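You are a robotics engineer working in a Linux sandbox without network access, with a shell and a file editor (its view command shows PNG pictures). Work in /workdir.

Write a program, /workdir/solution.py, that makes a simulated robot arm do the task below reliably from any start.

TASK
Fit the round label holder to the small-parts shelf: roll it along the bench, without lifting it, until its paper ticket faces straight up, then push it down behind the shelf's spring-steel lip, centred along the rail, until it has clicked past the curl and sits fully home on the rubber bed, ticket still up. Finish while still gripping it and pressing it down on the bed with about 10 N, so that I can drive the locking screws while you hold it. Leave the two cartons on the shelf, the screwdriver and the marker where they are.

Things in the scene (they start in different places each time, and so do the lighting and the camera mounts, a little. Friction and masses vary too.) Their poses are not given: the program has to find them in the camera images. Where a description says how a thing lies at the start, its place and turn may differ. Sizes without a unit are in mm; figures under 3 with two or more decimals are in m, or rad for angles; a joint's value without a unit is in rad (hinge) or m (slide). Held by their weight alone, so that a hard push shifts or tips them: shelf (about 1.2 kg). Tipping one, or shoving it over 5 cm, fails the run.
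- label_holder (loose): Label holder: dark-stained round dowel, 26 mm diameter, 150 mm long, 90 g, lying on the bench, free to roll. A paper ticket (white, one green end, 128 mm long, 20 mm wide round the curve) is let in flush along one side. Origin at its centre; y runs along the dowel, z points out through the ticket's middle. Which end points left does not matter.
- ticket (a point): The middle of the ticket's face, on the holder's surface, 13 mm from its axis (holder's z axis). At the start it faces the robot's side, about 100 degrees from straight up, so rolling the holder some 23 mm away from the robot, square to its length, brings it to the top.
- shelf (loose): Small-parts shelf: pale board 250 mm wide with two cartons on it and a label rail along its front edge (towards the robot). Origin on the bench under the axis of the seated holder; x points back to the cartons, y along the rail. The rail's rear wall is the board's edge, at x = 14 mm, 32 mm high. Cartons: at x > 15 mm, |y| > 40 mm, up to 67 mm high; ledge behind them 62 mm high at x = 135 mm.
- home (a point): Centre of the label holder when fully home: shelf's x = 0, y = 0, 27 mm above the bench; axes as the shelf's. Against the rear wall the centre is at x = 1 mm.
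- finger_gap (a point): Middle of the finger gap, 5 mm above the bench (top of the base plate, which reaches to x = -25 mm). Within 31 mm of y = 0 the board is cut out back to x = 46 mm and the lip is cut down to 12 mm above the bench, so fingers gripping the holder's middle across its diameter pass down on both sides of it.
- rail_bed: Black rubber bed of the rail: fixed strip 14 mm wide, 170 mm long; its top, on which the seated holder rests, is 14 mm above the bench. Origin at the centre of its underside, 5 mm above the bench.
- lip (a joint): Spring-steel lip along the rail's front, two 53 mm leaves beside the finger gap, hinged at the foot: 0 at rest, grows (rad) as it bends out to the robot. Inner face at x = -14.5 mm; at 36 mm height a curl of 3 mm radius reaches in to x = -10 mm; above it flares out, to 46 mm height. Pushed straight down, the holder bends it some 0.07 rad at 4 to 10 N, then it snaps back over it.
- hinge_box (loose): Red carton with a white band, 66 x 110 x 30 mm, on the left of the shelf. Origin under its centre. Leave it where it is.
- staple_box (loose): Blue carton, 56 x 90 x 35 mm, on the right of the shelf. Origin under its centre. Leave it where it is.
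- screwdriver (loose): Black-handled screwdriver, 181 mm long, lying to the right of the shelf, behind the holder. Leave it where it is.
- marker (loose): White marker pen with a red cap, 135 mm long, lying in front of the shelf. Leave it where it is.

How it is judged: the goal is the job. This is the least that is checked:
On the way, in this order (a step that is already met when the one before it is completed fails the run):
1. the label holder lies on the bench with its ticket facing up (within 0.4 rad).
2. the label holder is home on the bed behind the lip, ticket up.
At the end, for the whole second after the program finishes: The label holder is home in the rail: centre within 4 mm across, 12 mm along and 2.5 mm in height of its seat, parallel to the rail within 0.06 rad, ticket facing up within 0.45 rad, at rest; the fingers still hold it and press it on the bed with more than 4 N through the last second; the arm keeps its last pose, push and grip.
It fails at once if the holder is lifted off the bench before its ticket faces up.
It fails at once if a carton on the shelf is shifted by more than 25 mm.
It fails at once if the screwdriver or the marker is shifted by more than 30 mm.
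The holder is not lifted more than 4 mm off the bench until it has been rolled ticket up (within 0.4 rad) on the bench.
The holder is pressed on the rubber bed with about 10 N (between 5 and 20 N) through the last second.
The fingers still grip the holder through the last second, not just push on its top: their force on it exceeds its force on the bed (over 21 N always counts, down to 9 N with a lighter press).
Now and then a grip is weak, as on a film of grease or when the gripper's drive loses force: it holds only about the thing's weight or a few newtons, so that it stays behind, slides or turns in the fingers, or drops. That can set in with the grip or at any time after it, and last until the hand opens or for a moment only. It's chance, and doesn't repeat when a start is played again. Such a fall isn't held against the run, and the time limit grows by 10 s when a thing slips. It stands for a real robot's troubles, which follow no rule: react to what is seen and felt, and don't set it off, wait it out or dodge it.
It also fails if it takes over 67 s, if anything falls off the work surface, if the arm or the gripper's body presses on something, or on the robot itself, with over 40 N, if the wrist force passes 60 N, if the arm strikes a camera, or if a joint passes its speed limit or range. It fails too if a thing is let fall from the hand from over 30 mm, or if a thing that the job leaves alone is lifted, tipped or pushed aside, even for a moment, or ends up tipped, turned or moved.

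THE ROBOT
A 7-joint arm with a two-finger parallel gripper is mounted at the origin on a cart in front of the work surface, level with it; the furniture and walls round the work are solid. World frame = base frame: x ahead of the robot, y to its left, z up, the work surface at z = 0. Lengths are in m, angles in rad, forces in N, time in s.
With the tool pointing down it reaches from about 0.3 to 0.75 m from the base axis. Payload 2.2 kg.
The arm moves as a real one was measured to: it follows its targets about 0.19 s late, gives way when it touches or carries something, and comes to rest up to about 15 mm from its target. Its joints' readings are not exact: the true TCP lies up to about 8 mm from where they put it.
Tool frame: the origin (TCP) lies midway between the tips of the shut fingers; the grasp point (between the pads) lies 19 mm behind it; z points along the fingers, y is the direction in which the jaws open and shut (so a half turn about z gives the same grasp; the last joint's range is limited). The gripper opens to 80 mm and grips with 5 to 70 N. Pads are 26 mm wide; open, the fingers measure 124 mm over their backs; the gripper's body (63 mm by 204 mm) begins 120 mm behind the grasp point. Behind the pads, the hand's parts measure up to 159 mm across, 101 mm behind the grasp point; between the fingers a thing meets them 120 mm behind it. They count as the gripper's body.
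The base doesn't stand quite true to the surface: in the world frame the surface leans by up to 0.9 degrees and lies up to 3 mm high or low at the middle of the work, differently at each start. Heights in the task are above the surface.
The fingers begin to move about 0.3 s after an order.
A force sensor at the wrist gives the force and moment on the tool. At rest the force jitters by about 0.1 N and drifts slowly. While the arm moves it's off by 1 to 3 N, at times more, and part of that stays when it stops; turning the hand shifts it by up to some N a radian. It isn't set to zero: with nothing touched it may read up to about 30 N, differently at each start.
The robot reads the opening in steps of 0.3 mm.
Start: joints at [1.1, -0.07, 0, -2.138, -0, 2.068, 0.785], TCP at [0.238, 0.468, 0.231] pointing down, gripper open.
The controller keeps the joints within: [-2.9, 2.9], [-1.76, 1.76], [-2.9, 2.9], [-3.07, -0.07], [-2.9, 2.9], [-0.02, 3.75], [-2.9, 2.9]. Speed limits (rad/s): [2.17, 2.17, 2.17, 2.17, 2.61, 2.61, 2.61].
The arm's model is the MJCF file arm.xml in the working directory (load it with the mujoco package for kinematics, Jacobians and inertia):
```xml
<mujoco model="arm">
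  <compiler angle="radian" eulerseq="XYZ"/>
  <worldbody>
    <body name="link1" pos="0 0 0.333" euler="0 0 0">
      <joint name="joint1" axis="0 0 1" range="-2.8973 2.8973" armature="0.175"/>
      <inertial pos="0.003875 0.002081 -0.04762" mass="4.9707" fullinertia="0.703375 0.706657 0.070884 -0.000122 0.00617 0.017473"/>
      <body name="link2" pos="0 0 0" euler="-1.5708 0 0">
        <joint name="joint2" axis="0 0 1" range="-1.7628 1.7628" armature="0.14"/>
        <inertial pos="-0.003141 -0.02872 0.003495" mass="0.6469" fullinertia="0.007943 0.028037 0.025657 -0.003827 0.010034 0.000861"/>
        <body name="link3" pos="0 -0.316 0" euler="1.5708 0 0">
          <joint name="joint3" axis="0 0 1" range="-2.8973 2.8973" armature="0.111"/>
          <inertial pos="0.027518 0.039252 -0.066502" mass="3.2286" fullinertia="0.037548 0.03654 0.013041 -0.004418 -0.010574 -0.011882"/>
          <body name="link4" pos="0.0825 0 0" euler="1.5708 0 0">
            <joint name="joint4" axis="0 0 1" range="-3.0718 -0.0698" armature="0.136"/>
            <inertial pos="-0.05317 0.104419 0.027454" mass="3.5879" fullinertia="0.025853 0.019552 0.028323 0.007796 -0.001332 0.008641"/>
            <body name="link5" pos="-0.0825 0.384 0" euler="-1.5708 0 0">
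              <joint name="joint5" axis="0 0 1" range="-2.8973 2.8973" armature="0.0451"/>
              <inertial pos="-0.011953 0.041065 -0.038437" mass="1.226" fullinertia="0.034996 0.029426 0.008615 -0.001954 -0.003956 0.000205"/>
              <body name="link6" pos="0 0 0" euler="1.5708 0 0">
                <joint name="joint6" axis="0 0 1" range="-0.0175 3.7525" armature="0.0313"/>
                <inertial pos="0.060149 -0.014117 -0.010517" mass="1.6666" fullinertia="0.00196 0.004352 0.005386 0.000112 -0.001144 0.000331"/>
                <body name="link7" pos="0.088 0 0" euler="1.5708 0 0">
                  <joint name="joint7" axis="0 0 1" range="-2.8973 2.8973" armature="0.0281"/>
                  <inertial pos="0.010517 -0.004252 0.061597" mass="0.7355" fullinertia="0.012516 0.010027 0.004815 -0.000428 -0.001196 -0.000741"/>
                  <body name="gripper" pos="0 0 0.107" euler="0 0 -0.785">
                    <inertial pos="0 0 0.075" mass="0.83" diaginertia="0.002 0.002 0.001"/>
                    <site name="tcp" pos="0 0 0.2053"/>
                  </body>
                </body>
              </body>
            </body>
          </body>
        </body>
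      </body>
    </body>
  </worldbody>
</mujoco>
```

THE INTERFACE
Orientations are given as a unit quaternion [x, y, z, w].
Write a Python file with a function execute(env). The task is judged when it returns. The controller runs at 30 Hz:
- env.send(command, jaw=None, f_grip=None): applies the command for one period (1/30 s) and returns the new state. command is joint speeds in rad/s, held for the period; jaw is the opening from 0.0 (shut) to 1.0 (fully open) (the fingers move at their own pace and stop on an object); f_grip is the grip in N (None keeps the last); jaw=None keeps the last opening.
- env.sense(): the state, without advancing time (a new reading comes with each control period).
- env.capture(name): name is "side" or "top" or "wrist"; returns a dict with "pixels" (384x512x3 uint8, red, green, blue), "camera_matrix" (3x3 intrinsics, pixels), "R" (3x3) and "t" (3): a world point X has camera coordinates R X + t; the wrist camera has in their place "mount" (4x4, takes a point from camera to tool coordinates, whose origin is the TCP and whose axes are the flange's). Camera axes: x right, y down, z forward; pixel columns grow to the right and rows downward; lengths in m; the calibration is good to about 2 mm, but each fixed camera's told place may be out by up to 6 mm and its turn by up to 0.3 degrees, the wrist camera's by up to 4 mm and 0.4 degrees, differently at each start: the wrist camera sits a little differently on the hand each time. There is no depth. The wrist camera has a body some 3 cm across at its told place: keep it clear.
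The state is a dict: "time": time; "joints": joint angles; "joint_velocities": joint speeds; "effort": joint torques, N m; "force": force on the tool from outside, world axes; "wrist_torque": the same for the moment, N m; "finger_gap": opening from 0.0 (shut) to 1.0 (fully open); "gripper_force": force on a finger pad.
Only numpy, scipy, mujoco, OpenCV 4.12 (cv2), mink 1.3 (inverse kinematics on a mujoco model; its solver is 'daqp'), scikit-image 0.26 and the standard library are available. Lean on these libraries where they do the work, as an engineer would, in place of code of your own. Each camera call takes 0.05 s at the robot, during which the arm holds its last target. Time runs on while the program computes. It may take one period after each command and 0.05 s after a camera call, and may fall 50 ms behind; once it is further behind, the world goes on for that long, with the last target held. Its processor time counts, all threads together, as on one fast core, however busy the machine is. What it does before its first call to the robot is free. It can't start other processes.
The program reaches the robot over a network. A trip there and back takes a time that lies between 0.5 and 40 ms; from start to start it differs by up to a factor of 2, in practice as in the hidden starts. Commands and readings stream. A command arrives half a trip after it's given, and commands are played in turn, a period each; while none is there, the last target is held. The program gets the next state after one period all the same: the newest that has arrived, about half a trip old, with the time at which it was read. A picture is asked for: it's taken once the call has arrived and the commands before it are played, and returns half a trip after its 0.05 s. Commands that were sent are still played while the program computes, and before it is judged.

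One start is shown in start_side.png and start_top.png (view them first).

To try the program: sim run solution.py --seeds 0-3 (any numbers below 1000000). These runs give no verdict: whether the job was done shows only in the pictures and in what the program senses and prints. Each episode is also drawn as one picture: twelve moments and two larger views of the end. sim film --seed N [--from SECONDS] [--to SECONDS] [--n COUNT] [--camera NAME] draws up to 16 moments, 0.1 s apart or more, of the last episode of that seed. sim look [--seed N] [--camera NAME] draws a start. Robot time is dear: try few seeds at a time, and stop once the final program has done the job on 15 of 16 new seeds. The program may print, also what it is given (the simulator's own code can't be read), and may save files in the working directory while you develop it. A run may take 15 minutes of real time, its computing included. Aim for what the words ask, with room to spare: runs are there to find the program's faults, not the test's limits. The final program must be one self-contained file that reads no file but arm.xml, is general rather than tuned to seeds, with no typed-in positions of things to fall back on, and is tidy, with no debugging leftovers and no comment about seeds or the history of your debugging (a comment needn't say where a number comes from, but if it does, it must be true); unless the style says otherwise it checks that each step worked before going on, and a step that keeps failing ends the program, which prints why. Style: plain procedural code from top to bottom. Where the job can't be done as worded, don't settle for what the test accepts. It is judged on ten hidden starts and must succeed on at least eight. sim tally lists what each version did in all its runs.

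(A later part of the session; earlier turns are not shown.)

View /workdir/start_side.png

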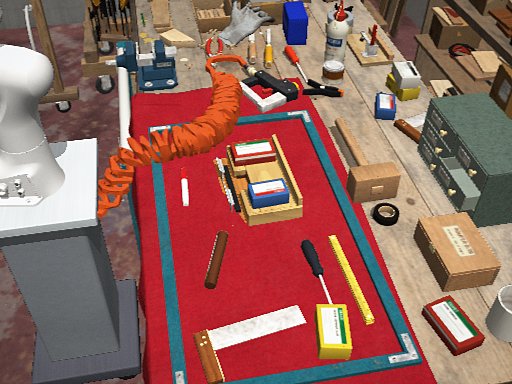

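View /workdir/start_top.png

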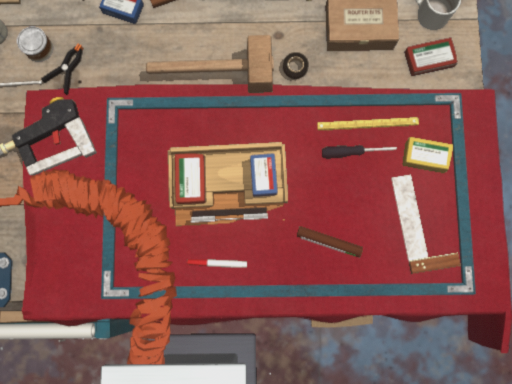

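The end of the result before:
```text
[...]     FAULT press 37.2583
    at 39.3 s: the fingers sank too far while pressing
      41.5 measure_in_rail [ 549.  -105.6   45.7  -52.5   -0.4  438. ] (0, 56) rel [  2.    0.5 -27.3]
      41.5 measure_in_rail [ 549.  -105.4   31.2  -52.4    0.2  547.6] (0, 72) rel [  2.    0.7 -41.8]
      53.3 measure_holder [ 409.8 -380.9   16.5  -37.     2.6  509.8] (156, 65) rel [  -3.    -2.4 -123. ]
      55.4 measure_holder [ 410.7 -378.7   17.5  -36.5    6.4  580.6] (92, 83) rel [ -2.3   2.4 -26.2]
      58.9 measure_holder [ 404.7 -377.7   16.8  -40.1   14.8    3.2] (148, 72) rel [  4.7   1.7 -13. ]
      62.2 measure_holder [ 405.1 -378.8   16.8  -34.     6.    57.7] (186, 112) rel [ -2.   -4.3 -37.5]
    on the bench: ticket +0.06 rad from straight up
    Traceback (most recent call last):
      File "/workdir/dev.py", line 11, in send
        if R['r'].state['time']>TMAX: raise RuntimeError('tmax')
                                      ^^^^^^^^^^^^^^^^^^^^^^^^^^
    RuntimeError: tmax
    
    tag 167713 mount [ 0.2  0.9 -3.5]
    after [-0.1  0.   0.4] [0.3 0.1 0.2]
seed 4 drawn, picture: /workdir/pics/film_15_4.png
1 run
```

```bash
cd /workdir; echo s2; python show.py 159826 45 51 5; echo s4; python show.py 167713 12.5 15 3; python show.py 167713 19 23.2 4;  python show.py 167713 37 40 3; cp v.png v2.png; echo s3; python show.py 169155 28.5 31.5 3; python show.py 169155 42.5 53 6
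```

View /workdir/v.png

View /workdir/v2.png

```text
s2
45.14 press_step [ 510.7 -143.7   42.9] err [ 0.3  0.8 -1.6  2.1  0.1 -1. ] F [0.1 0.  0. ] 20.5 50
45.31 press_step [ 510.5 -143.8   41.8] err [ 0.5  0.9 -3.9  2.  -0.4 -0.7] F [-0.1  0.2 -0. ] 20.5 50
45.48 press_step [ 510.4 -143.8   38.2] err [ 0.6  0.9 -3.6  1.6 -1.4 -0.7] F [-0.4 -0.  -0.7] 20.5 50
45.64 press_step [ 512.1 -144.1   35.5] err [-1.1  1.1 -4.2  2.8  3.7 -1. ] F [ 0.8 -0.8  0.9] 20.5 50
45.81 press_step [ 513.2 -144.    33.6] err [-2.2  1.1 -5.7  3.1  6.8 -0.7] F [ 1.5 -0.   1.6] 20.5 50
45.98 press_step [ 513.6 -143.9   32.5] err [-2.7  1.  -7.9  2.2  7.   0.5] F [ 2.5 -0.5  1.9] 20.5 50
46.14 press_step [ 514.  -143.8   31.1] err [-3.1  0.9 -9.9  1.3  5.6  0.9] F [ 3.1 -0.8  2. ] 20.5 50
46.31 press_step [ 514.5 -143.6   29.5] err [ -3.5   0.7 -11.5   0.9   4.5   0.4] F [ 3.8 -0.7  1.3] 20.5 50
46.48 press_step [ 514.3 -143.4   27.3] err [ -3.3   0.5 -12.6   0.6   3.5   0.1] F [ 3.7 -1.   2.3] 20.5 50
46.64 press_step [ 513.6 -143.3   25.1] err [ -2.6   0.4 -13.9  -0.1   1.3   0.3] F [ 3.2 -0.4  1.6] 20.5 50
46.81 press_step [ 513.1 -143.2   22.3] err [ -2.1   0.3 -14.4  -0.6  -0.1   0.6] F [ 2.5 -0.7  1.1] 20.5 50
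46.98 press_step [ 512.3 -143.    17.2] err [ -1.3   0.1 -12.6  -1.4  -1.9   0.9] F [ 2.3 -0.5 -0.4] 20.5 50
47.14 press_step [ 512.1 -143.    16.7] err [ -1.2   0.  -15.2  -1.4  -2.    0.9] F [-0.1  0.3  7.8] 20.5 50
47.31 press_step [ 512.1 -143.    16.6] err [ -1.2   0.  -17.3  -1.   -0.9   0.8] F [-1.1  0.8 11. ] 20.5 50
47.48 press_step [ 512.2 -142.9   16.6] err [ -1.2  -0.  -18.4  -0.1   2.1   0.7] F [-1.2  0.6 11.3] 20.5 50
47.64 press_step [ 512.2 -142.9   16.6] err [ -1.2  -0.  -19.4   0.4   3.6   0.7] F [-1.   0.6 11.3] 20.5 50
47.81 press_step [ 512.2 -142.9   16.6] err [ -1.2  -0.  -20.4   0.4   3.6   0.6] F [-1.   0.5 11.4] 20.5 50
47.98 press_step [ 512.1 -142.9   16.6] err [ -1.2  -0.  -21.3   0.5   3.6   0.6] F [-0.7  0.7 11.3] 20.5 50
48.14 press_step [ 512.1 -142.9   16.6] err [ -1.2  -0.  -22.2   0.5   3.6   0.6] F [-0.8  0.6 11.4] 20.5 50
48.31 press_step [ 512.1 -142.9   16.6] err [ -1.2  -0.  -23.1   0.5   3.6   0.6] F [-0.7  0.6 11.4] 20.5 50
48.48 press_step [ 512.1 -142.9   16.5] err [ -1.1  -0.  -23.9   0.5   3.5   0.6] F [-0.6  0.6 11.7] 20.5 50
48.64 press_step [ 512.1 -142.9   16.5] err [ -1.1  -0.  -24.7   0.5   3.5   0.6] F [-0.4  0.6 11.9] 20.5 50
48.81 press_step [ 512.1 -142.9   16.5] err [ -1.1  -0.  -25.4   0.5   3.5   0.6] F [-0.3  0.6 11.9] 20.5 50
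48.98 press_step [ 512.1 -142.9   16.5] err [ -1.1  -0.  -26.    0.5   3.5   0.6] F [-0.1  0.6 11.8] 20.5 50
49.14 press_step [ 512.1 -142.9   16.5] err [ -1.1  -0.  -26.6   0.5   3.4   0.6] F [-0.   0.5 12. ] 20.5 50
49.31 press_step [ 512.1 -142.9   16.5] err [ -1.1  -0.  -26.1   0.5   3.4   0.6] F [ 0.3  0.7 12.2] 20.5 50
49.48 press_step [ 512.  -142.9   16.5] err [ -1.1  -0.  -24.8   0.5   3.4   0.6] F [-0.   0.6 12.2] 20.5 50
49.64 press_step [ 512.  -142.9   16.5] err [ -1.1  -0.  -23.6   0.5   3.4   0.6] F [ 0.3  0.5 12.1] 20.5 50
49.81 press_step [ 512.1 -142.9   16.5] err [ -1.1  -0.  -22.4   0.6   3.4   0.6] F [ 0.1  0.5 11.7] 20.5 50
49.98 press_step [ 512.1 -142.9   16.5] err [ -1.1  -0.  -21.4   0.6   3.5   0.6] F [ 0.1  0.7 11.3] 20.5 50
50.14 press_step [ 512.1 -142.9   16.6] err [ -1.1  -0.  -20.7   0.6   3.5   0.6] F [ 0.3  0.6 10.9] 20.5 50
50.31 press_step [ 512.1 -142.9   16.6] err [ -1.1  -0.  -20.1   0.6   3.5   0.6] F [ 0.1  0.8 11.1] 20.5 50
50.48 press_step [ 512.1 -142.9   16.6] err [ -1.1  -0.  -19.6   0.6   3.5   0.6] F [ 0.2  0.7 10.6] 20.5 50
50.64 press_step [ 512.1 -142.9   16.6] err [ -1.1  -0.  -19.3   0.6   3.5   0.6] F [ 0.3  0.7 10.5] 20.5 50
50.88 press_step [ 512.1 -142.9   16.6] err [ -1.1  -0.  -19.    0.6   3.5   0.6] F [ 0.2  0.7 10.4] 20.5 50
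s4
12.60 press_step [ 431.7 -382.    29.7] err [-1.6  1.8 -9.9  3.9  6.2 -2.4] F [-0.1 -0.4  3.4] 50.0 2
12.70 press_step [ 432.4 -382.    29.6] err [ -1.8   1.8 -10.    3.7   6.   -2.1] F [-0.1 -0.7  3.9] 50.0 2
12.80 press_step [ 432.6 -382.    29.5] err [ -1.8   1.7 -10.    3.6   5.9  -1.9] F [-0.  -1.1  3.8] 50.0 2
12.90 press_step [ 432.6 -381.9   29.5] err [ -1.8   1.7 -10.    3.5   5.7  -1.7] F [ 0.  -1.1  3.9] 50.0 2
13.00 press_step [ 432.6 -381.9   29.5] err [ -1.8   1.7 -10.1   3.4   5.6  -1.5] F [ 0.  -1.1  3.9] 50.0 2
13.10 press_step [ 432.5 -381.9   29.5] err [ -1.7   1.6 -10.1   3.3   5.5  -1.4] F [-0.  -1.1  3.8] 50.0 2
13.28 press_step [ 432.5 -381.8   29.5] err [ -1.8   1.6 -10.1   3.1   5.2  -1.2] F [-0.  -1.1  4.2] 50.0 2
13.38 press_step [ 432.5 -381.8   29.5] err [ -2.4   1.6 -10.    3.    5.2  -1.1] F [-0.2 -1.1  4.1] 50.0 2
13.48 press_step [ 432.5 -381.8   29.5] err [ -3.2   1.6 -10.    3.    5.2  -1.1] F [-0.  -1.2  4. ] 50.0 2
13.58 press_step [ 432.4 -381.8   29.5] err [ -3.8   1.7 -10.    3.    5.2  -1. ] F [ 0.  -0.9  4.2] 50.0 2
13.68 press_step [ 432.1 -382.    29.4] err [-3.6  1.8 -9.8  3.   4.9 -0.6] F [-0.2 -0.4  4.5] 50.0 2
13.78 press_step [ 431.8 -382.    29.3] err [-3.3  1.9 -9.5  2.9  4.6 -0.3] F [ 0.  -0.6  4.8] 50.0 3
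13.88 press_step [ 431.8 -382.    29.4] err [-3.3  1.9 -9.4  3.   4.6 -0.2] F [ 0.2 -0.6  4.5] 50.0 2
14.07 press_step [ 431.3 -381.9   29.5] err [-2.8  1.7 -9.4  2.6  4.   0.1] F [ 0.5 -0.8  4.2] 50.0 2
14.17 press_step [ 430.9 -381.9   29.5] err [-2.7  1.7 -9.3  2.2  3.2  0.5] F [ 0.5 -1.1  4.2] 50.0 2
14.27 press_step [ 430.4 -381.9   29.5] err [-2.9  1.7 -9.2  1.9  2.8  0.9] F [ 0.3 -0.9  4.1] 50.0 2
14.37 press_step [ 429.6 -381.8   29.5] err [-2.5  1.6 -9.3  1.7  2.1  1.6] F [ 0.2 -1.3  4.3] 50.0 2
14.47 press_step [ 428.2 -381.7   29.6] err [-1.4  1.6 -9.2  1.5  1.1  2.8] F [-0.  -2.1  4.8] 50.0 2
14.57 press_step [ 427.1 -381.6   29.6] err [-0.2  1.5 -8.9  1.3  0.3  3.8] F [-0.1 -1.6  4.4] 50.0 2
14.67 press_step [ 426.7 -381.4   29.7] err [ 0.2  1.3 -8.9  1.1  0.   4. ] F [ 0.2 -0.9  4. ] 50.0 2
14.84 ease_off [ 426.5 -381.2   29.7] err [ 0.3  1.1 -8.9  1.  -0.2  4. ] F [ 0.1 -1.2  4.3] 50.0 2
14.94 ease_off [ 426.5 -381.3   29.7] err [ 0.4  1.1 -7.3  1.  -0.2  4. ] F [-0.  -1.4  4. ] 50.0 2
19.02 zero_force [ 416.  -380.5   34.1] err [ 1.2 -0.7  0.  -0.7 -1.3  0.1] F [-0.1  0.1 -0.3] 50.0 0
19.16 zero_force [ 416.1 -380.5   34.1] err [ 1.2 -0.7  0.1 -0.7 -1.2  0. ] F [-0.1 -0.  -0.3] 50.0 0
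19.29 press_step [ 416.3 -380.5   34.1] err [ 0.9 -0.7 -1.8 -0.6 -1.   0. ] F [ 0.2 -0.2  0.1] 50.0 0
19.43 press_step [ 416.6 -380.7   32.6] err [ 0.6 -0.5 -2.1 -0.3 -0.5 -0. ] F [-0.6 -0.1 -0.1] 50.0 0
19.56 press_step [ 416.8 -380.9   30.4] err [ 0.4 -0.3 -1.6 -0.3 -0.4 -0. ] F [-0.   0.4  2. ] 50.0 1
19.69 press_step [ 417.9 -381.    30.4] err [-0.6 -0.2 -2.3  0.2  1.1 -0.3] F [-0.   0.4  2.1] 50.0 1
19.82 press_step [ 418.2 -381.    30.5] err [-0.9 -0.2 -3.5  0.3  1.4 -0.6] F [-0.3  0.6  1.9] 50.0 1
19.96 press_step [ 418.1 -380.9   30.2] err [-0.9 -0.3 -4.   0.2  1.4 -0.6] F [-0.2  0.7  2.6] 50.0 1
20.09 press_step [ 418.2 -380.9   30.2] err [-0.9 -0.3 -4.6  0.3  1.4 -0.6] F [-0.2  0.7  2.7] 50.0 1
20.23 press_step [ 418.1 -380.9   30.2] err [-0.9 -0.3 -5.2  0.2  1.4 -0.6] F [0.1 0.7 2.7] 50.0 1
20.36 press_step [ 418.1 -380.9   30.1] err [-0.9 -0.3 -5.6  0.2  1.3 -0.6] F [-0.1  0.6  3.1] 50.0 1
20.49 press_step [ 418.1 -380.9   30. ] err [-0.5 -0.3 -6.   0.1  1.2 -0.6] F [-0.1  0.7  3.1] 50.0 2
20.62 press_step [ 418.3 -381.    30. ] err [ 0.6 -0.2 -6.3  0.2  1.3 -0.6] F [-0.1  1.1  3.4] 50.0 2
20.76 press_step [ 419.8 -381.3   29.9] err [ 0.7 -0.  -6.4  0.6  2.5 -1.9] F [-0.4  1.   3.1] 50.0 2
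20.89 press_step [ 423.1 -381.4   30. ] err [-1.7  0.  -6.8  1.4  4.8 -5.1] F [-0.   1.   3.2] 50.0 2
21.02 press_step [ 425.2 -381.3   29.9] err [-3.8 -0.  -7.   2.2  5.7 -7. ] F [-0.7  1.   3.8] 50.0 2
21.16 press_step [ 425.4 -381.3   29.9] err [-4.  -0.  -7.1  2.2  5.8 -6.2] F [-0.6  0.9  3.9] 50.0 2
21.38 press_step [ 425.4 -381.3   29.9] err [-4.1 -0.  -7.2  2.3  5.8 -4.8] F [-0.5  0.8  3.9] 50.0 2
21.51 press_step [ 425.4 -381.4   29.9] err [-5.2  0.  -7.3  2.3  5.8 -4.6] F [-0.5  1.2  3.9] 50.0 2
21.64 press_step [ 424.7 -381.5   29.6] err [-6.2  0.3 -7.1  2.1  5.1 -3.8] F [-0.1  1.6  4.5] 50.0 2
21.77 press_step [ 422.5 -381.5   29.5] err [-5.   0.3 -6.4  1.5  3.3 -1.6] F [0.2 2.  5.2] 50.0 3
21.91 press_step [ 419.3 -381.3   29.7] err [-2.   0.1 -6.2  0.5  1.6  1.7] F [-0.3  1.5  4.6] 50.0 2
22.04 press_step [ 417.8 -381.4   29.7] err [-0.5  0.2 -5.9 -0.1  0.9  3.5] F [0.3 1.9 4.3] 50.0 2
22.26 press_step [ 417.8 -381.4   29.7] err [-0.5  0.2 -5.7 -0.1  0.9  3.6] F [0.5 1.7 4.2] 50.0 2
22.39 press_step [ 417.8 -381.4   29.7] err [ 0.4  0.2 -5.6 -0.1  1.   3.6] F [0.4 1.5 4.4] 50.0 2
22.52 press_step [ 417.8 -381.4   29.7] err [ 2.2  0.1 -5.5 -0.   1.   3.6] F [0.2 1.7 4.1] 50.0 2
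22.66 press_step [ 418.7 -381.7   30.2] err [ 2.8  0.3 -6.1  0.8  2.   2.9] F [-0.1  1.2  2.5] 50.0 1
22.79 press_step [ 421.1 -381.5   30. ] err [ 0.8  0.1 -6.5  1.6  2.8 -0.2] F [-0.7  0.6  3.5] 50.0 2
22.93 press_step [ 423.1 -381.6   29.9] err [-1.3  0.2 -6.7  2.5  3.8 -2.5] F [ 0.3 -0.2  3.2] 50.0 2
23.14 ease_off [ 423.3 -381.6   29.9] err [-1.5  0.2 -6.9  2.4  3.7 -2.7] F [0.2 0.2 3.6] 50.0 2
37.09 press_step [ 547.3 -104.8   42.8] err [ 0.5  0.  -3.9 -0.6 -1.8  3.2] F [ 0.8 -0.2 -0.7] 22.5 50
37.19 press_step [ 546.6 -104.7   40.6] err [ 1.2 -0.1 -3.8 -1.2 -4.3  3.3] F [ 0.4  0.1 -0.4] 22.5 50
37.29 press_step [ 547.8 -104.8   38.9] err [ 0.  -0.  -4.1 -0.6 -0.7  3.1] F [-0.3 -0.   0.4] 22.5 50
37.39 press_step [ 549.1 -104.8   37.2] err [-1.2  0.  -4.4 -0.1  2.8  2.8] F [1.  0.7 1. ] 22.5 50
37.49 press_step [ 549.9 -104.7   35.4] err [-2.  -0.  -4.6  0.2  5.3  2.5] F [ 1.5 -0.4  1.3] 22.5 50
37.59 press_step [ 550.5 -104.7   33.8] err [-2.6 -0.1 -5.   0.4  6.8  2.3] F [1.5 0.2 0.9] 22.5 50
37.69 press_step [ 550.6 -104.6   32.6] err [-2.7 -0.2 -5.7  0.4  7.1  2.2] F [2.5 0.1 0.8] 25.4 1
37.79 press_step [ 550.4 -104.6   31.4] err [-2.5 -0.2 -6.6  0.2  6.4  2.2] F [ 2.9 -0.2  0.8] 25.7 1
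37.89 press_step [ 550.4 -104.5   30.2] err [-2.5 -0.2 -7.4  0.1  6.3  2.2] F [ 3.2 -0.4  0.5] 25.7 2
37.99 press_step [ 550.3 -104.5   29.1] err [-2.5 -0.3 -8.2 -0.   6.   2.2] F [ 3.4 -0.6  0.6] 25.7 2
38.09 press_step [ 550.  -104.5   27.8] err [-2.1 -0.3 -9.  -0.3  4.8  2.3] F [ 3.7 -0.7  1.3] 25.7 2
38.19 press_step [ 549.7 -104.4   26.5] err [-1.9 -0.3 -9.7 -0.6  3.4  2.3] F [ 3.5 -1.   0.9] 25.7 2
38.29 press_step [ 549.5 -104.4   25.2] err [ -1.6  -0.3 -10.4  -0.9   2.1   2.4] F [ 3.9 -0.4  1.1] 25.7 2
38.39 press_step [ 549.3 -104.4   23.7] err [ -1.4  -0.4 -10.9  -1.1   1.3   1.9] F [ 3.9 -0.4  0.7] 25.7 2
38.49 press_step [ 549.1 -104.4   22. ] err [ -1.2  -0.4 -11.2  -1.3   0.7   1.3] F [ 3.1 -0.   0.9] 25.7 2
38.59 press_step [ 548.9 -104.4   20.1] err [ -1.   -0.4 -11.3  -1.5   0.1   0.7] F [ 4.1 -0.4  0.9] 25.7 2
38.69 press_step [ 548.8 -104.4   18.1] err [ -0.9  -0.4 -11.3  -1.5  -0.3   0.5] F [ 2.9 -0.6  0.7] 25.7 2
38.79 press_step [ 547.7 -104.2   15.5] err [  0.1  -0.6 -10.7  -2.1  -3.5   0.5] F [ 2.9 -0.  -1.3] 25.7 2
38.89 press_step [ 548.2 -104.2   14.4] err [ -0.3  -0.5 -11.5  -1.8  -2.1   0.4] F [1.5 0.1 2.6] 25.7 1
38.99 press_step [ 548.3 -104.3   14.1] err [ -0.4  -0.5 -13.3  -1.6  -1.7   0.3] F [1.5 0.2 2.7] 25.7 1
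39.09 press_step [ 548.6 -104.3   13.2] err [ -0.8  -0.4 -14.4  -1.4  -0.6   0.3] F [1.6 0.2 4.4] 25.7 2
39.19 press_step [ 548.9 -104.4   12.7] err [ -1.   -0.4 -15.9  -1.1   0.2   0.3] F [1.  0.3 5.1] 25.7 2
39.29 ease_off [ 549.1 -104.4   12.1] err [ -1.2  -0.3 -16.6  -0.8   1.6   0.2] F [1.1 0.6 5.1] 25.7 3
39.39 ease_off [ 549.6 -104.5   11.3] err [ -1.8  -0.3 -13.1  -0.3   3.9   0.2] F [0.9 0.2 6. ] 25.7 3
39.49 ease_off [ 549.7 -104.5   11.3] err [-1.8 -0.3 -6.4 -0.2  4.1  0.1] F [1.2 0.3 5. ] 25.7 3
39.59 ease_off [ 549.9 -104.6   12. ] err [-2.  -0.2 -0.4  0.1  5.1  0.1] F [0.6 0.4 0.1] 25.7 1
39.69 ease_off [ 549.7 -104.8   14. ] err [-1.8  0.1  0.3  0.7  6.8  0.5] F [ 0.  -0.   1.1] 25.7 0
39.79 open_hand [ 549.5 -105.1   17. ] err [-1.7  0.4 -2.6  1.1  7.3  0.9] F [-0.4  0.6  0.6] 25.7 0
39.89 open_hand [ 549.2 -105.1   17.9] err [-1.4  0.4 -3.6  1.   6.3  0.9] F [0.2 0.3 0.7] 25.7 0
39.99 open_hand [ 549.1 -105.1   17.8] err [-1.2  0.3 -3.5  1.   6.1  0.9] F [ 0.4 -0.3  1.5] 25.7 0
s3
28.56 move [ 488.9 -206.7   38.9] err [ 2.6  2.3 -9.2 -0.6 -3.8  4.7] F [-4.4 -0.4  4.9] 42.1 3
28.66 move [ 487.4 -206.5   35.6] err [ 4.1  2.3 -7.7 -1.3 -5.7  5.3] F [-5.9 -1.3  6. ] 42.1 4
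28.76 move [ 486.6 -206.3   33.9] err [ 4.9  2.2 -6.3 -1.2 -5.7  5.5] F [-5.9 -0.9  6.8] 42.1 4
28.86 move [ 486.6 -206.3   33.7] err [ 4.9  2.1 -6.1 -1.  -5.1  5.5] F [-6.5 -1.1  7.3] 42.1 4
28.96 move [ 486.6 -206.2   33.7] err [ 4.9  2.1 -6.1 -1.  -5.2  5.4] F [-6.4 -1.2  7.4] 41.8 5
29.06 move [ 486.6 -206.2   33.7] err [ 4.9  2.1 -6.1 -1.  -5.2  5.4] F [-6.6 -1.3  7.3] 41.8 5
29.16 move [ 486.6 -206.2   33.7] err [ 4.9  2.1 -6.  -1.  -5.1  5.3] F [-6.6 -1.4  7.5] 41.8 5
29.26 move [ 486.6 -206.2   33.7] err [ 4.9  2.1 -6.  -1.  -5.1  5.3] F [-6.7 -1.5  8. ] 41.8 5
29.36 move [ 486.6 -206.2   33.6] err [ 4.9  2.  -6.  -1.  -5.   5.3] F [-6.8 -1.7  8. ] 41.8 5
29.46 move [ 487.5 -206.1   33.3] err [ 4.   2.  -5.7 -0.2 -2.8  4.7] F [-5.7 -1.4  7. ] 42.1 4
29.56 move [ 488.  -205.8   32.3] err [ 3.5  1.6 -4.6  0.  -1.7  3.7] F [-5.5 -1.6  6.5] 42.1 4
29.66 move [ 488.  -205.4   31.1] err [ 3.6  1.3 -3.5 -0.4 -2.4  3.2] F [-5.5 -1.7  6.1] 42.1 4
29.76 move [ 487.7 -205.3   30.6] err [ 3.8  1.1 -3.  -0.7 -3.3  3.1] F [-5.5 -1.5  6.7] 42.1 4
29.86 move [ 487.7 -205.2   30.6] err [ 3.8  1.1 -3.  -0.7 -3.3  3.1] F [-5.7 -1.6  6.9] 42.1 4
29.96 move [ 487.7 -205.2   30.6] err [ 3.8  1.1 -3.  -0.7 -3.2  3.1] F [-5.8 -1.7  6.9] 42.1 4
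30.06 move [ 487.8 -205.2   30.6] err [ 3.8  1.1 -2.9 -0.7 -3.2  3. ] F [-5.9 -1.5  7. ] 42.1 4
30.16 move [ 487.8 -205.2   30.6] err [ 3.7  1.1 -3.1 -0.7 -3.2  3. ] F [-6.  -1.8  6.9] 42.1 4
30.26 move [ 487.8 -205.2   30.5] err [ 3.7  1.1 -4.3 -0.7 -3.1  3. ] F [-6.3 -1.7  7.7] 42.1 4
30.36 move [ 487.8 -205.2   29.7] err [ 3.7  1.  -6.9 -0.7 -3.2  2.9] F [-5.9 -2.1  7.9] 41.8 4
30.46 move [ 488.3 -204.8   26.3] err [ 3.2  0.7 -8.5 -0.4 -2.3  2. ] F [-5.7 -2.5  7.1] 42.1 4
30.56 move [ 488.7 -204.4   20.1] err [ 2.8  0.3 -8.1 -0.3 -1.9  1. ] F [-5.3 -2.1  6.8] 42.1 4
30.66 move [ 488.9 -204.1   12.4] err [ 2.7 -0.1 -6.  -0.3 -1.9  0.3] F [-5.2 -2.3  7.1] 42.1 4
30.76 ease_off [ 489.6 -204.4    6.9] err [ 1.9  0.3 -3.3  0.6 -0.2  0.2] F [-4.2 -1.9  4.5] 41.8 3
30.86 ease_off [ 490.3 -204.2    3.5] err [ 1.2  0.1  1.   0.6  0.1 -0.5] F [-3.6 -0.6  3.6] 42.1 2
30.96 ease_off [ 490.1 -204.     2.1] err [ 1.4 -0.2  4.6 -0.  -1.1 -0.7] F [-6.5 -1.1  5.9] 42.1 4
31.06 ease_off [ 490.8 -204.1    2.5] err [ 0.7 -0.1  6.4  0.3 -0.1 -1. ] F [-3.7 -1.5  1.6] 42.1 2
31.16 ease_off [ 491.1 -204.1    2.7] err [ 0.5 -0.1  7.2  0.4  0.3 -1.2] F [-4.  -1.4  0.6] 42.1 2
31.26 move [ 491.1 -204.1    2.7] err [ 0.5 -0.1  7.3  0.4  0.3 -1.2] F [-4.  -1.2  0.3] 42.1 2
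31.36 move [ 491.2 -204.1    2.7] err [ 0.3 -0.   8.8  0.5  0.5 -1.2] F [-4.4 -1.  -0.4] 42.1 2
31.46 move [ 492.3 -204.1    4. ] err [-0.8 -0.1 12.   0.5  1.3 -1.9] F [-3.6 -0.6 -0.8] 42.1 2
42.67 move [ 521.2 -150.8   58.4] err [ 4.3  0.4 -1.5 -2.8 -1.5  0. ] F [ 0.1 -0.1 -0.4] 22.5 50
42.87 move [ 528.4 -149.8   55.8] err [ 0.6 -0.3 -0.6 -2.   1.1  0.1] F [ 0.1  0.2 -2.2] 22.5 50
43.07 move [ 528.7 -149.3   55.8] err [ 0.3 -0.8 -1.7 -1.5  1.4 -0.5] F [-0.4 -0.2 -1.7] 22.5 50
43.27 move [ 528.3 -149.2   52.7] err [ 0.7 -0.9 -4.1 -1.7 -0.6 -0.5] F [ 0.5 -0.2 -0.6] 22.5 50
43.47 move [ 529.3 -149.7   46. ] err [-0.3 -0.4 -2.7 -0.8  1.3 -0.1] F [-1.3  0.6  4.1] 22.5 50
43.67 move [ 531.1 -150.    46.4] err [-2.1 -0.1 -4.2  1.5  6.5 -0.3] F [-0.3  0.4  1.3] 22.5 50
43.87 move [ 531.  -149.9   46.2] err [-2.  -0.2 -4.   1.6  6.  -0.4] F [-0.1  0.7  1.9] 22.5 50
44.07 move [ 530.9 -149.9   46.1] err [-1.9 -0.1 -3.9  1.7  5.8 -0.4] F [0.  0.7 2.1] 22.5 50
44.27 move [ 530.9 -149.9   45.9] err [-1.9 -0.2 -3.8  1.7  5.7 -0.5] F [0.3 1.  2.7] 22.5 50
44.47 move [ 530.8 -149.9   45.8] err [-1.8 -0.2 -3.6  1.7  5.5 -0.5] F [0.2 1.2 3.3] 22.5 50
44.67 move [ 530.8 -149.9   45.7] err [-1.8 -0.2 -3.5  1.7  5.4 -0.5] F [0.2 1.3 3.7] 22.5 50
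44.87 move [ 530.8 -149.9   45.6] err [-1.8 -0.2 -3.4  1.6  5.3 -0.5] F [0.4 1.4 4.2] 22.5 50
45.07 zero_force [ 530.7 -149.9   45.4] err [-1.7 -0.2 -3.3  1.6  5.1 -0.5] F [0.3 1.5 4.7] 22.5 50
45.35 press_step [ 530.7 -149.9   45.3] err [-1.7 -0.2 -5.8  1.5  4.9 -0.5] F [0.2 0.2 0.8] 22.5 50
45.55 press_step [ 530.4 -149.8   44.3] err [-1.4 -0.3 -8.8  1.2  3.9 -0.5] F [0.  0.1 3.5] 22.5 50
45.75 press_step [ 530.2 -149.9   43.9] err [ -1.2  -0.2 -12.4   1.1   3.2  -0.2] F [0.  0.2 4.4] 22.5 50
45.95 press_step [ 530.4 -150.2   42.9] err [ -1.4   0.1 -15.4   1.4   4.1   0.2] F [1.  0.3 5.1] 22.5 50
46.15 press_step [ 532.5 -150.8   40.3] err [ -3.5   0.7 -16.8   2.6   8.6   0.2] F [ 2.8 -0.   4.5] 22.5 50
46.35 press_step [ 535.2 -150.8   38.2] err [ -6.2   0.7 -18.7   2.7   9.7  -1. ] F [4.1 0.5 5.4] 22.5 50
46.55 press_step [ 536.1 -150.7   37.9] err [ -7.1   0.6 -22.4   3.1  11.1  -1.6] F [4.2 0.6 6.7] 22.5 50
46.75 press_step [ 536.3 -150.7   37.8] err [ -7.3   0.6 -26.2   3.2  11.7  -1.7] F [4.1 1.1 8. ] 22.5 50
46.95 press_step [ 536.7 -150.7   37.6] err [ -7.7   0.6 -29.2   3.5  12.8  -1.9] F [4.2 1.3 9. ] 22.5 50
47.15 press_step [ 536.9 -150.7   37.4] err [ -7.9   0.6 -31.4   3.7  13.6  -2. ] F [ 4.6  1.7 10.3] 22.5 50
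47.35 press_step [ 536.9 -150.7   37.4] err [ -7.9   0.6 -32.9   3.8  13.7  -2. ] F [ 4.5  1.8 11.3] 22.5 50
47.55 press_step [ 536.9 -150.7   37.3] err [ -7.9   0.6 -33.8   3.8  13.9  -2. ] F [ 4.5  1.8 11.9] 22.5 50
47.75 press_step [ 536.8 -150.7   37.2] err [ -7.8   0.6 -35.    3.8  13.8  -2.1] F [ 4.7  1.4 12.2] 22.5 50
47.95 press_step [ 536.9 -150.7   37.1] err [ -7.9   0.6 -38.4   4.1  14.8  -2. ] F [ 4.9  2.3 14.5] 22.5 50
48.15 press_step [ 537.  -150.7   36.9] err [ -8.    0.6 -40.4   4.3  15.6  -2. ] F [ 4.6  2.8 15.4] 22.5 50
48.35 press_step [ 536.9 -150.7   36.9] err [ -7.9   0.6 -41.9   4.3  15.6  -2. ] F [ 4.8  2.6 16.2] 22.5 50
48.55 press_step [ 536.9 -150.7   36.8] err [ -7.9   0.6 -43.    4.3  15.6  -2. ] F [ 5.   2.6 16.9] 22.5 50
48.75 press_step [ 536.8 -150.7   36.8] err [ -7.8   0.6 -43.7   4.3  15.5  -2. ] F [ 5.   2.4 16.9] 22.5 50
48.95 press_step [ 536.8 -150.7   36.7] err [ -7.8   0.6 -44.2   4.3  15.5  -1.9] F [ 5.2  2.5 17.3] 22.5 50
49.15 press_step [ 536.6 -150.7   36.6] err [ -7.7   0.6 -48.    4.4  15.6  -1.8] F [ 5.4  2.6 18.8] 22.5 50
49.35 press_step [ 536.8 -150.9   35.6] err [ -7.8   0.8 -50.1   4.8  17.2  -1.6] F [ 5.9  2.4 17.2] 22.5 50
49.55 press_step [ 536.7 -151.1   26. ] err [ -7.7   1.  -44.6   4.7  17.6  -1.5] F [ 8.4  0.6 12.2] 22.5 50
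49.75 press_step [ 528.9 -150.1   12.9] err [  0.1   0.  -34.1  -1.1  -2.2  -2.5] F [ 5.1  2.  13.8] 22.5 50
49.95 press_step [ 529.  -150.1   12.9] err [ -0.    0.  -38.1  -1.   -1.8  -2.5] F [ 3.7  2.7 15.5] 22.5 50
50.15 press_step [ 529.  -150.1   12.8] err [ -0.    0.  -41.8  -0.9  -1.3  -2.5] F [ 1.6  3.3 20.3] 22.5 50
50.35 press_step [ 529.  -150.1   12.7] err [ -0.    0.  -43.4  -0.8  -1.   -2.5] F [ 0.4  3.7 22.8] 22.5 50
50.55 press_step [ 529.  -150.1   12.7] err [ -0.    0.  -44.2  -0.4   0.2  -2.5] F [ 0.5  4.  23.1] 22.5 50
50.75 press_step [ 529.  -150.1   12.7] err [ -0.    0.  -43.2  -0.2   1.1  -2.4] F [ 0.5  3.8 23.3] 22.5 50
50.95 press_step [ 529.1 -150.1   12.8] err [ -0.1   0.  -39.3  -0.1   1.2  -1.5] F [ 1.8  3.6 19. ] 22.5 50
51.15 press_step [ 529.1 -150.1   12.9] err [ -0.1   0.  -35.4  -0.1   1.4  -0.7] F [ 2.   3.  16.8] 22.5 50
51.35 press_step [ 529.1 -150.1   13. ] err [ -0.1   0.  -31.6  -0.1   1.5  -0.2] F [ 2.5  2.9 14.6] 22.5 50
51.55 press_step [ 529.2 -150.1   13. ] err [ -0.2   0.  -29.   -0.    1.6   0. ] F [ 2.6  2.7 12.9] 22.5 50
51.75 press_step [ 529.2 -150.1   13. ] err [ -0.2   0.  -27.1  -0.    1.6   0.2] F [ 2.9  2.5 12.3] 22.5 50
51.95 press_step [ 529.2 -150.1   13. ] err [ -0.2   0.  -25.8  -0.    1.6   0.4] F [ 3.   2.5 11.5] 22.5 50
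52.15 press_step [ 529.2 -150.1   13.1] err [ -0.2   0.  -24.9  -0.    1.7   0.4] F [ 2.8  2.3 11. ] 22.5 50
52.35 press_step [ 529.2 -150.1   13.1] err [ -0.2   0.  -24.2  -0.    1.7   0.5] F [ 3.1  2.3 10.9] 22.5 50
52.55 press_step [ 529.2 -150.1   13.1] err [ -0.2   0.  -23.6  -0.    1.7   0.5] F [ 3.1  2.4 10.5] 22.5 50
52.75 press_step [ 529.2 -150.1   13.1] err [ -0.2   0.  -23.2   0.    1.7   0.5] F [ 2.9  2.1 10.7] 22.5 50
```

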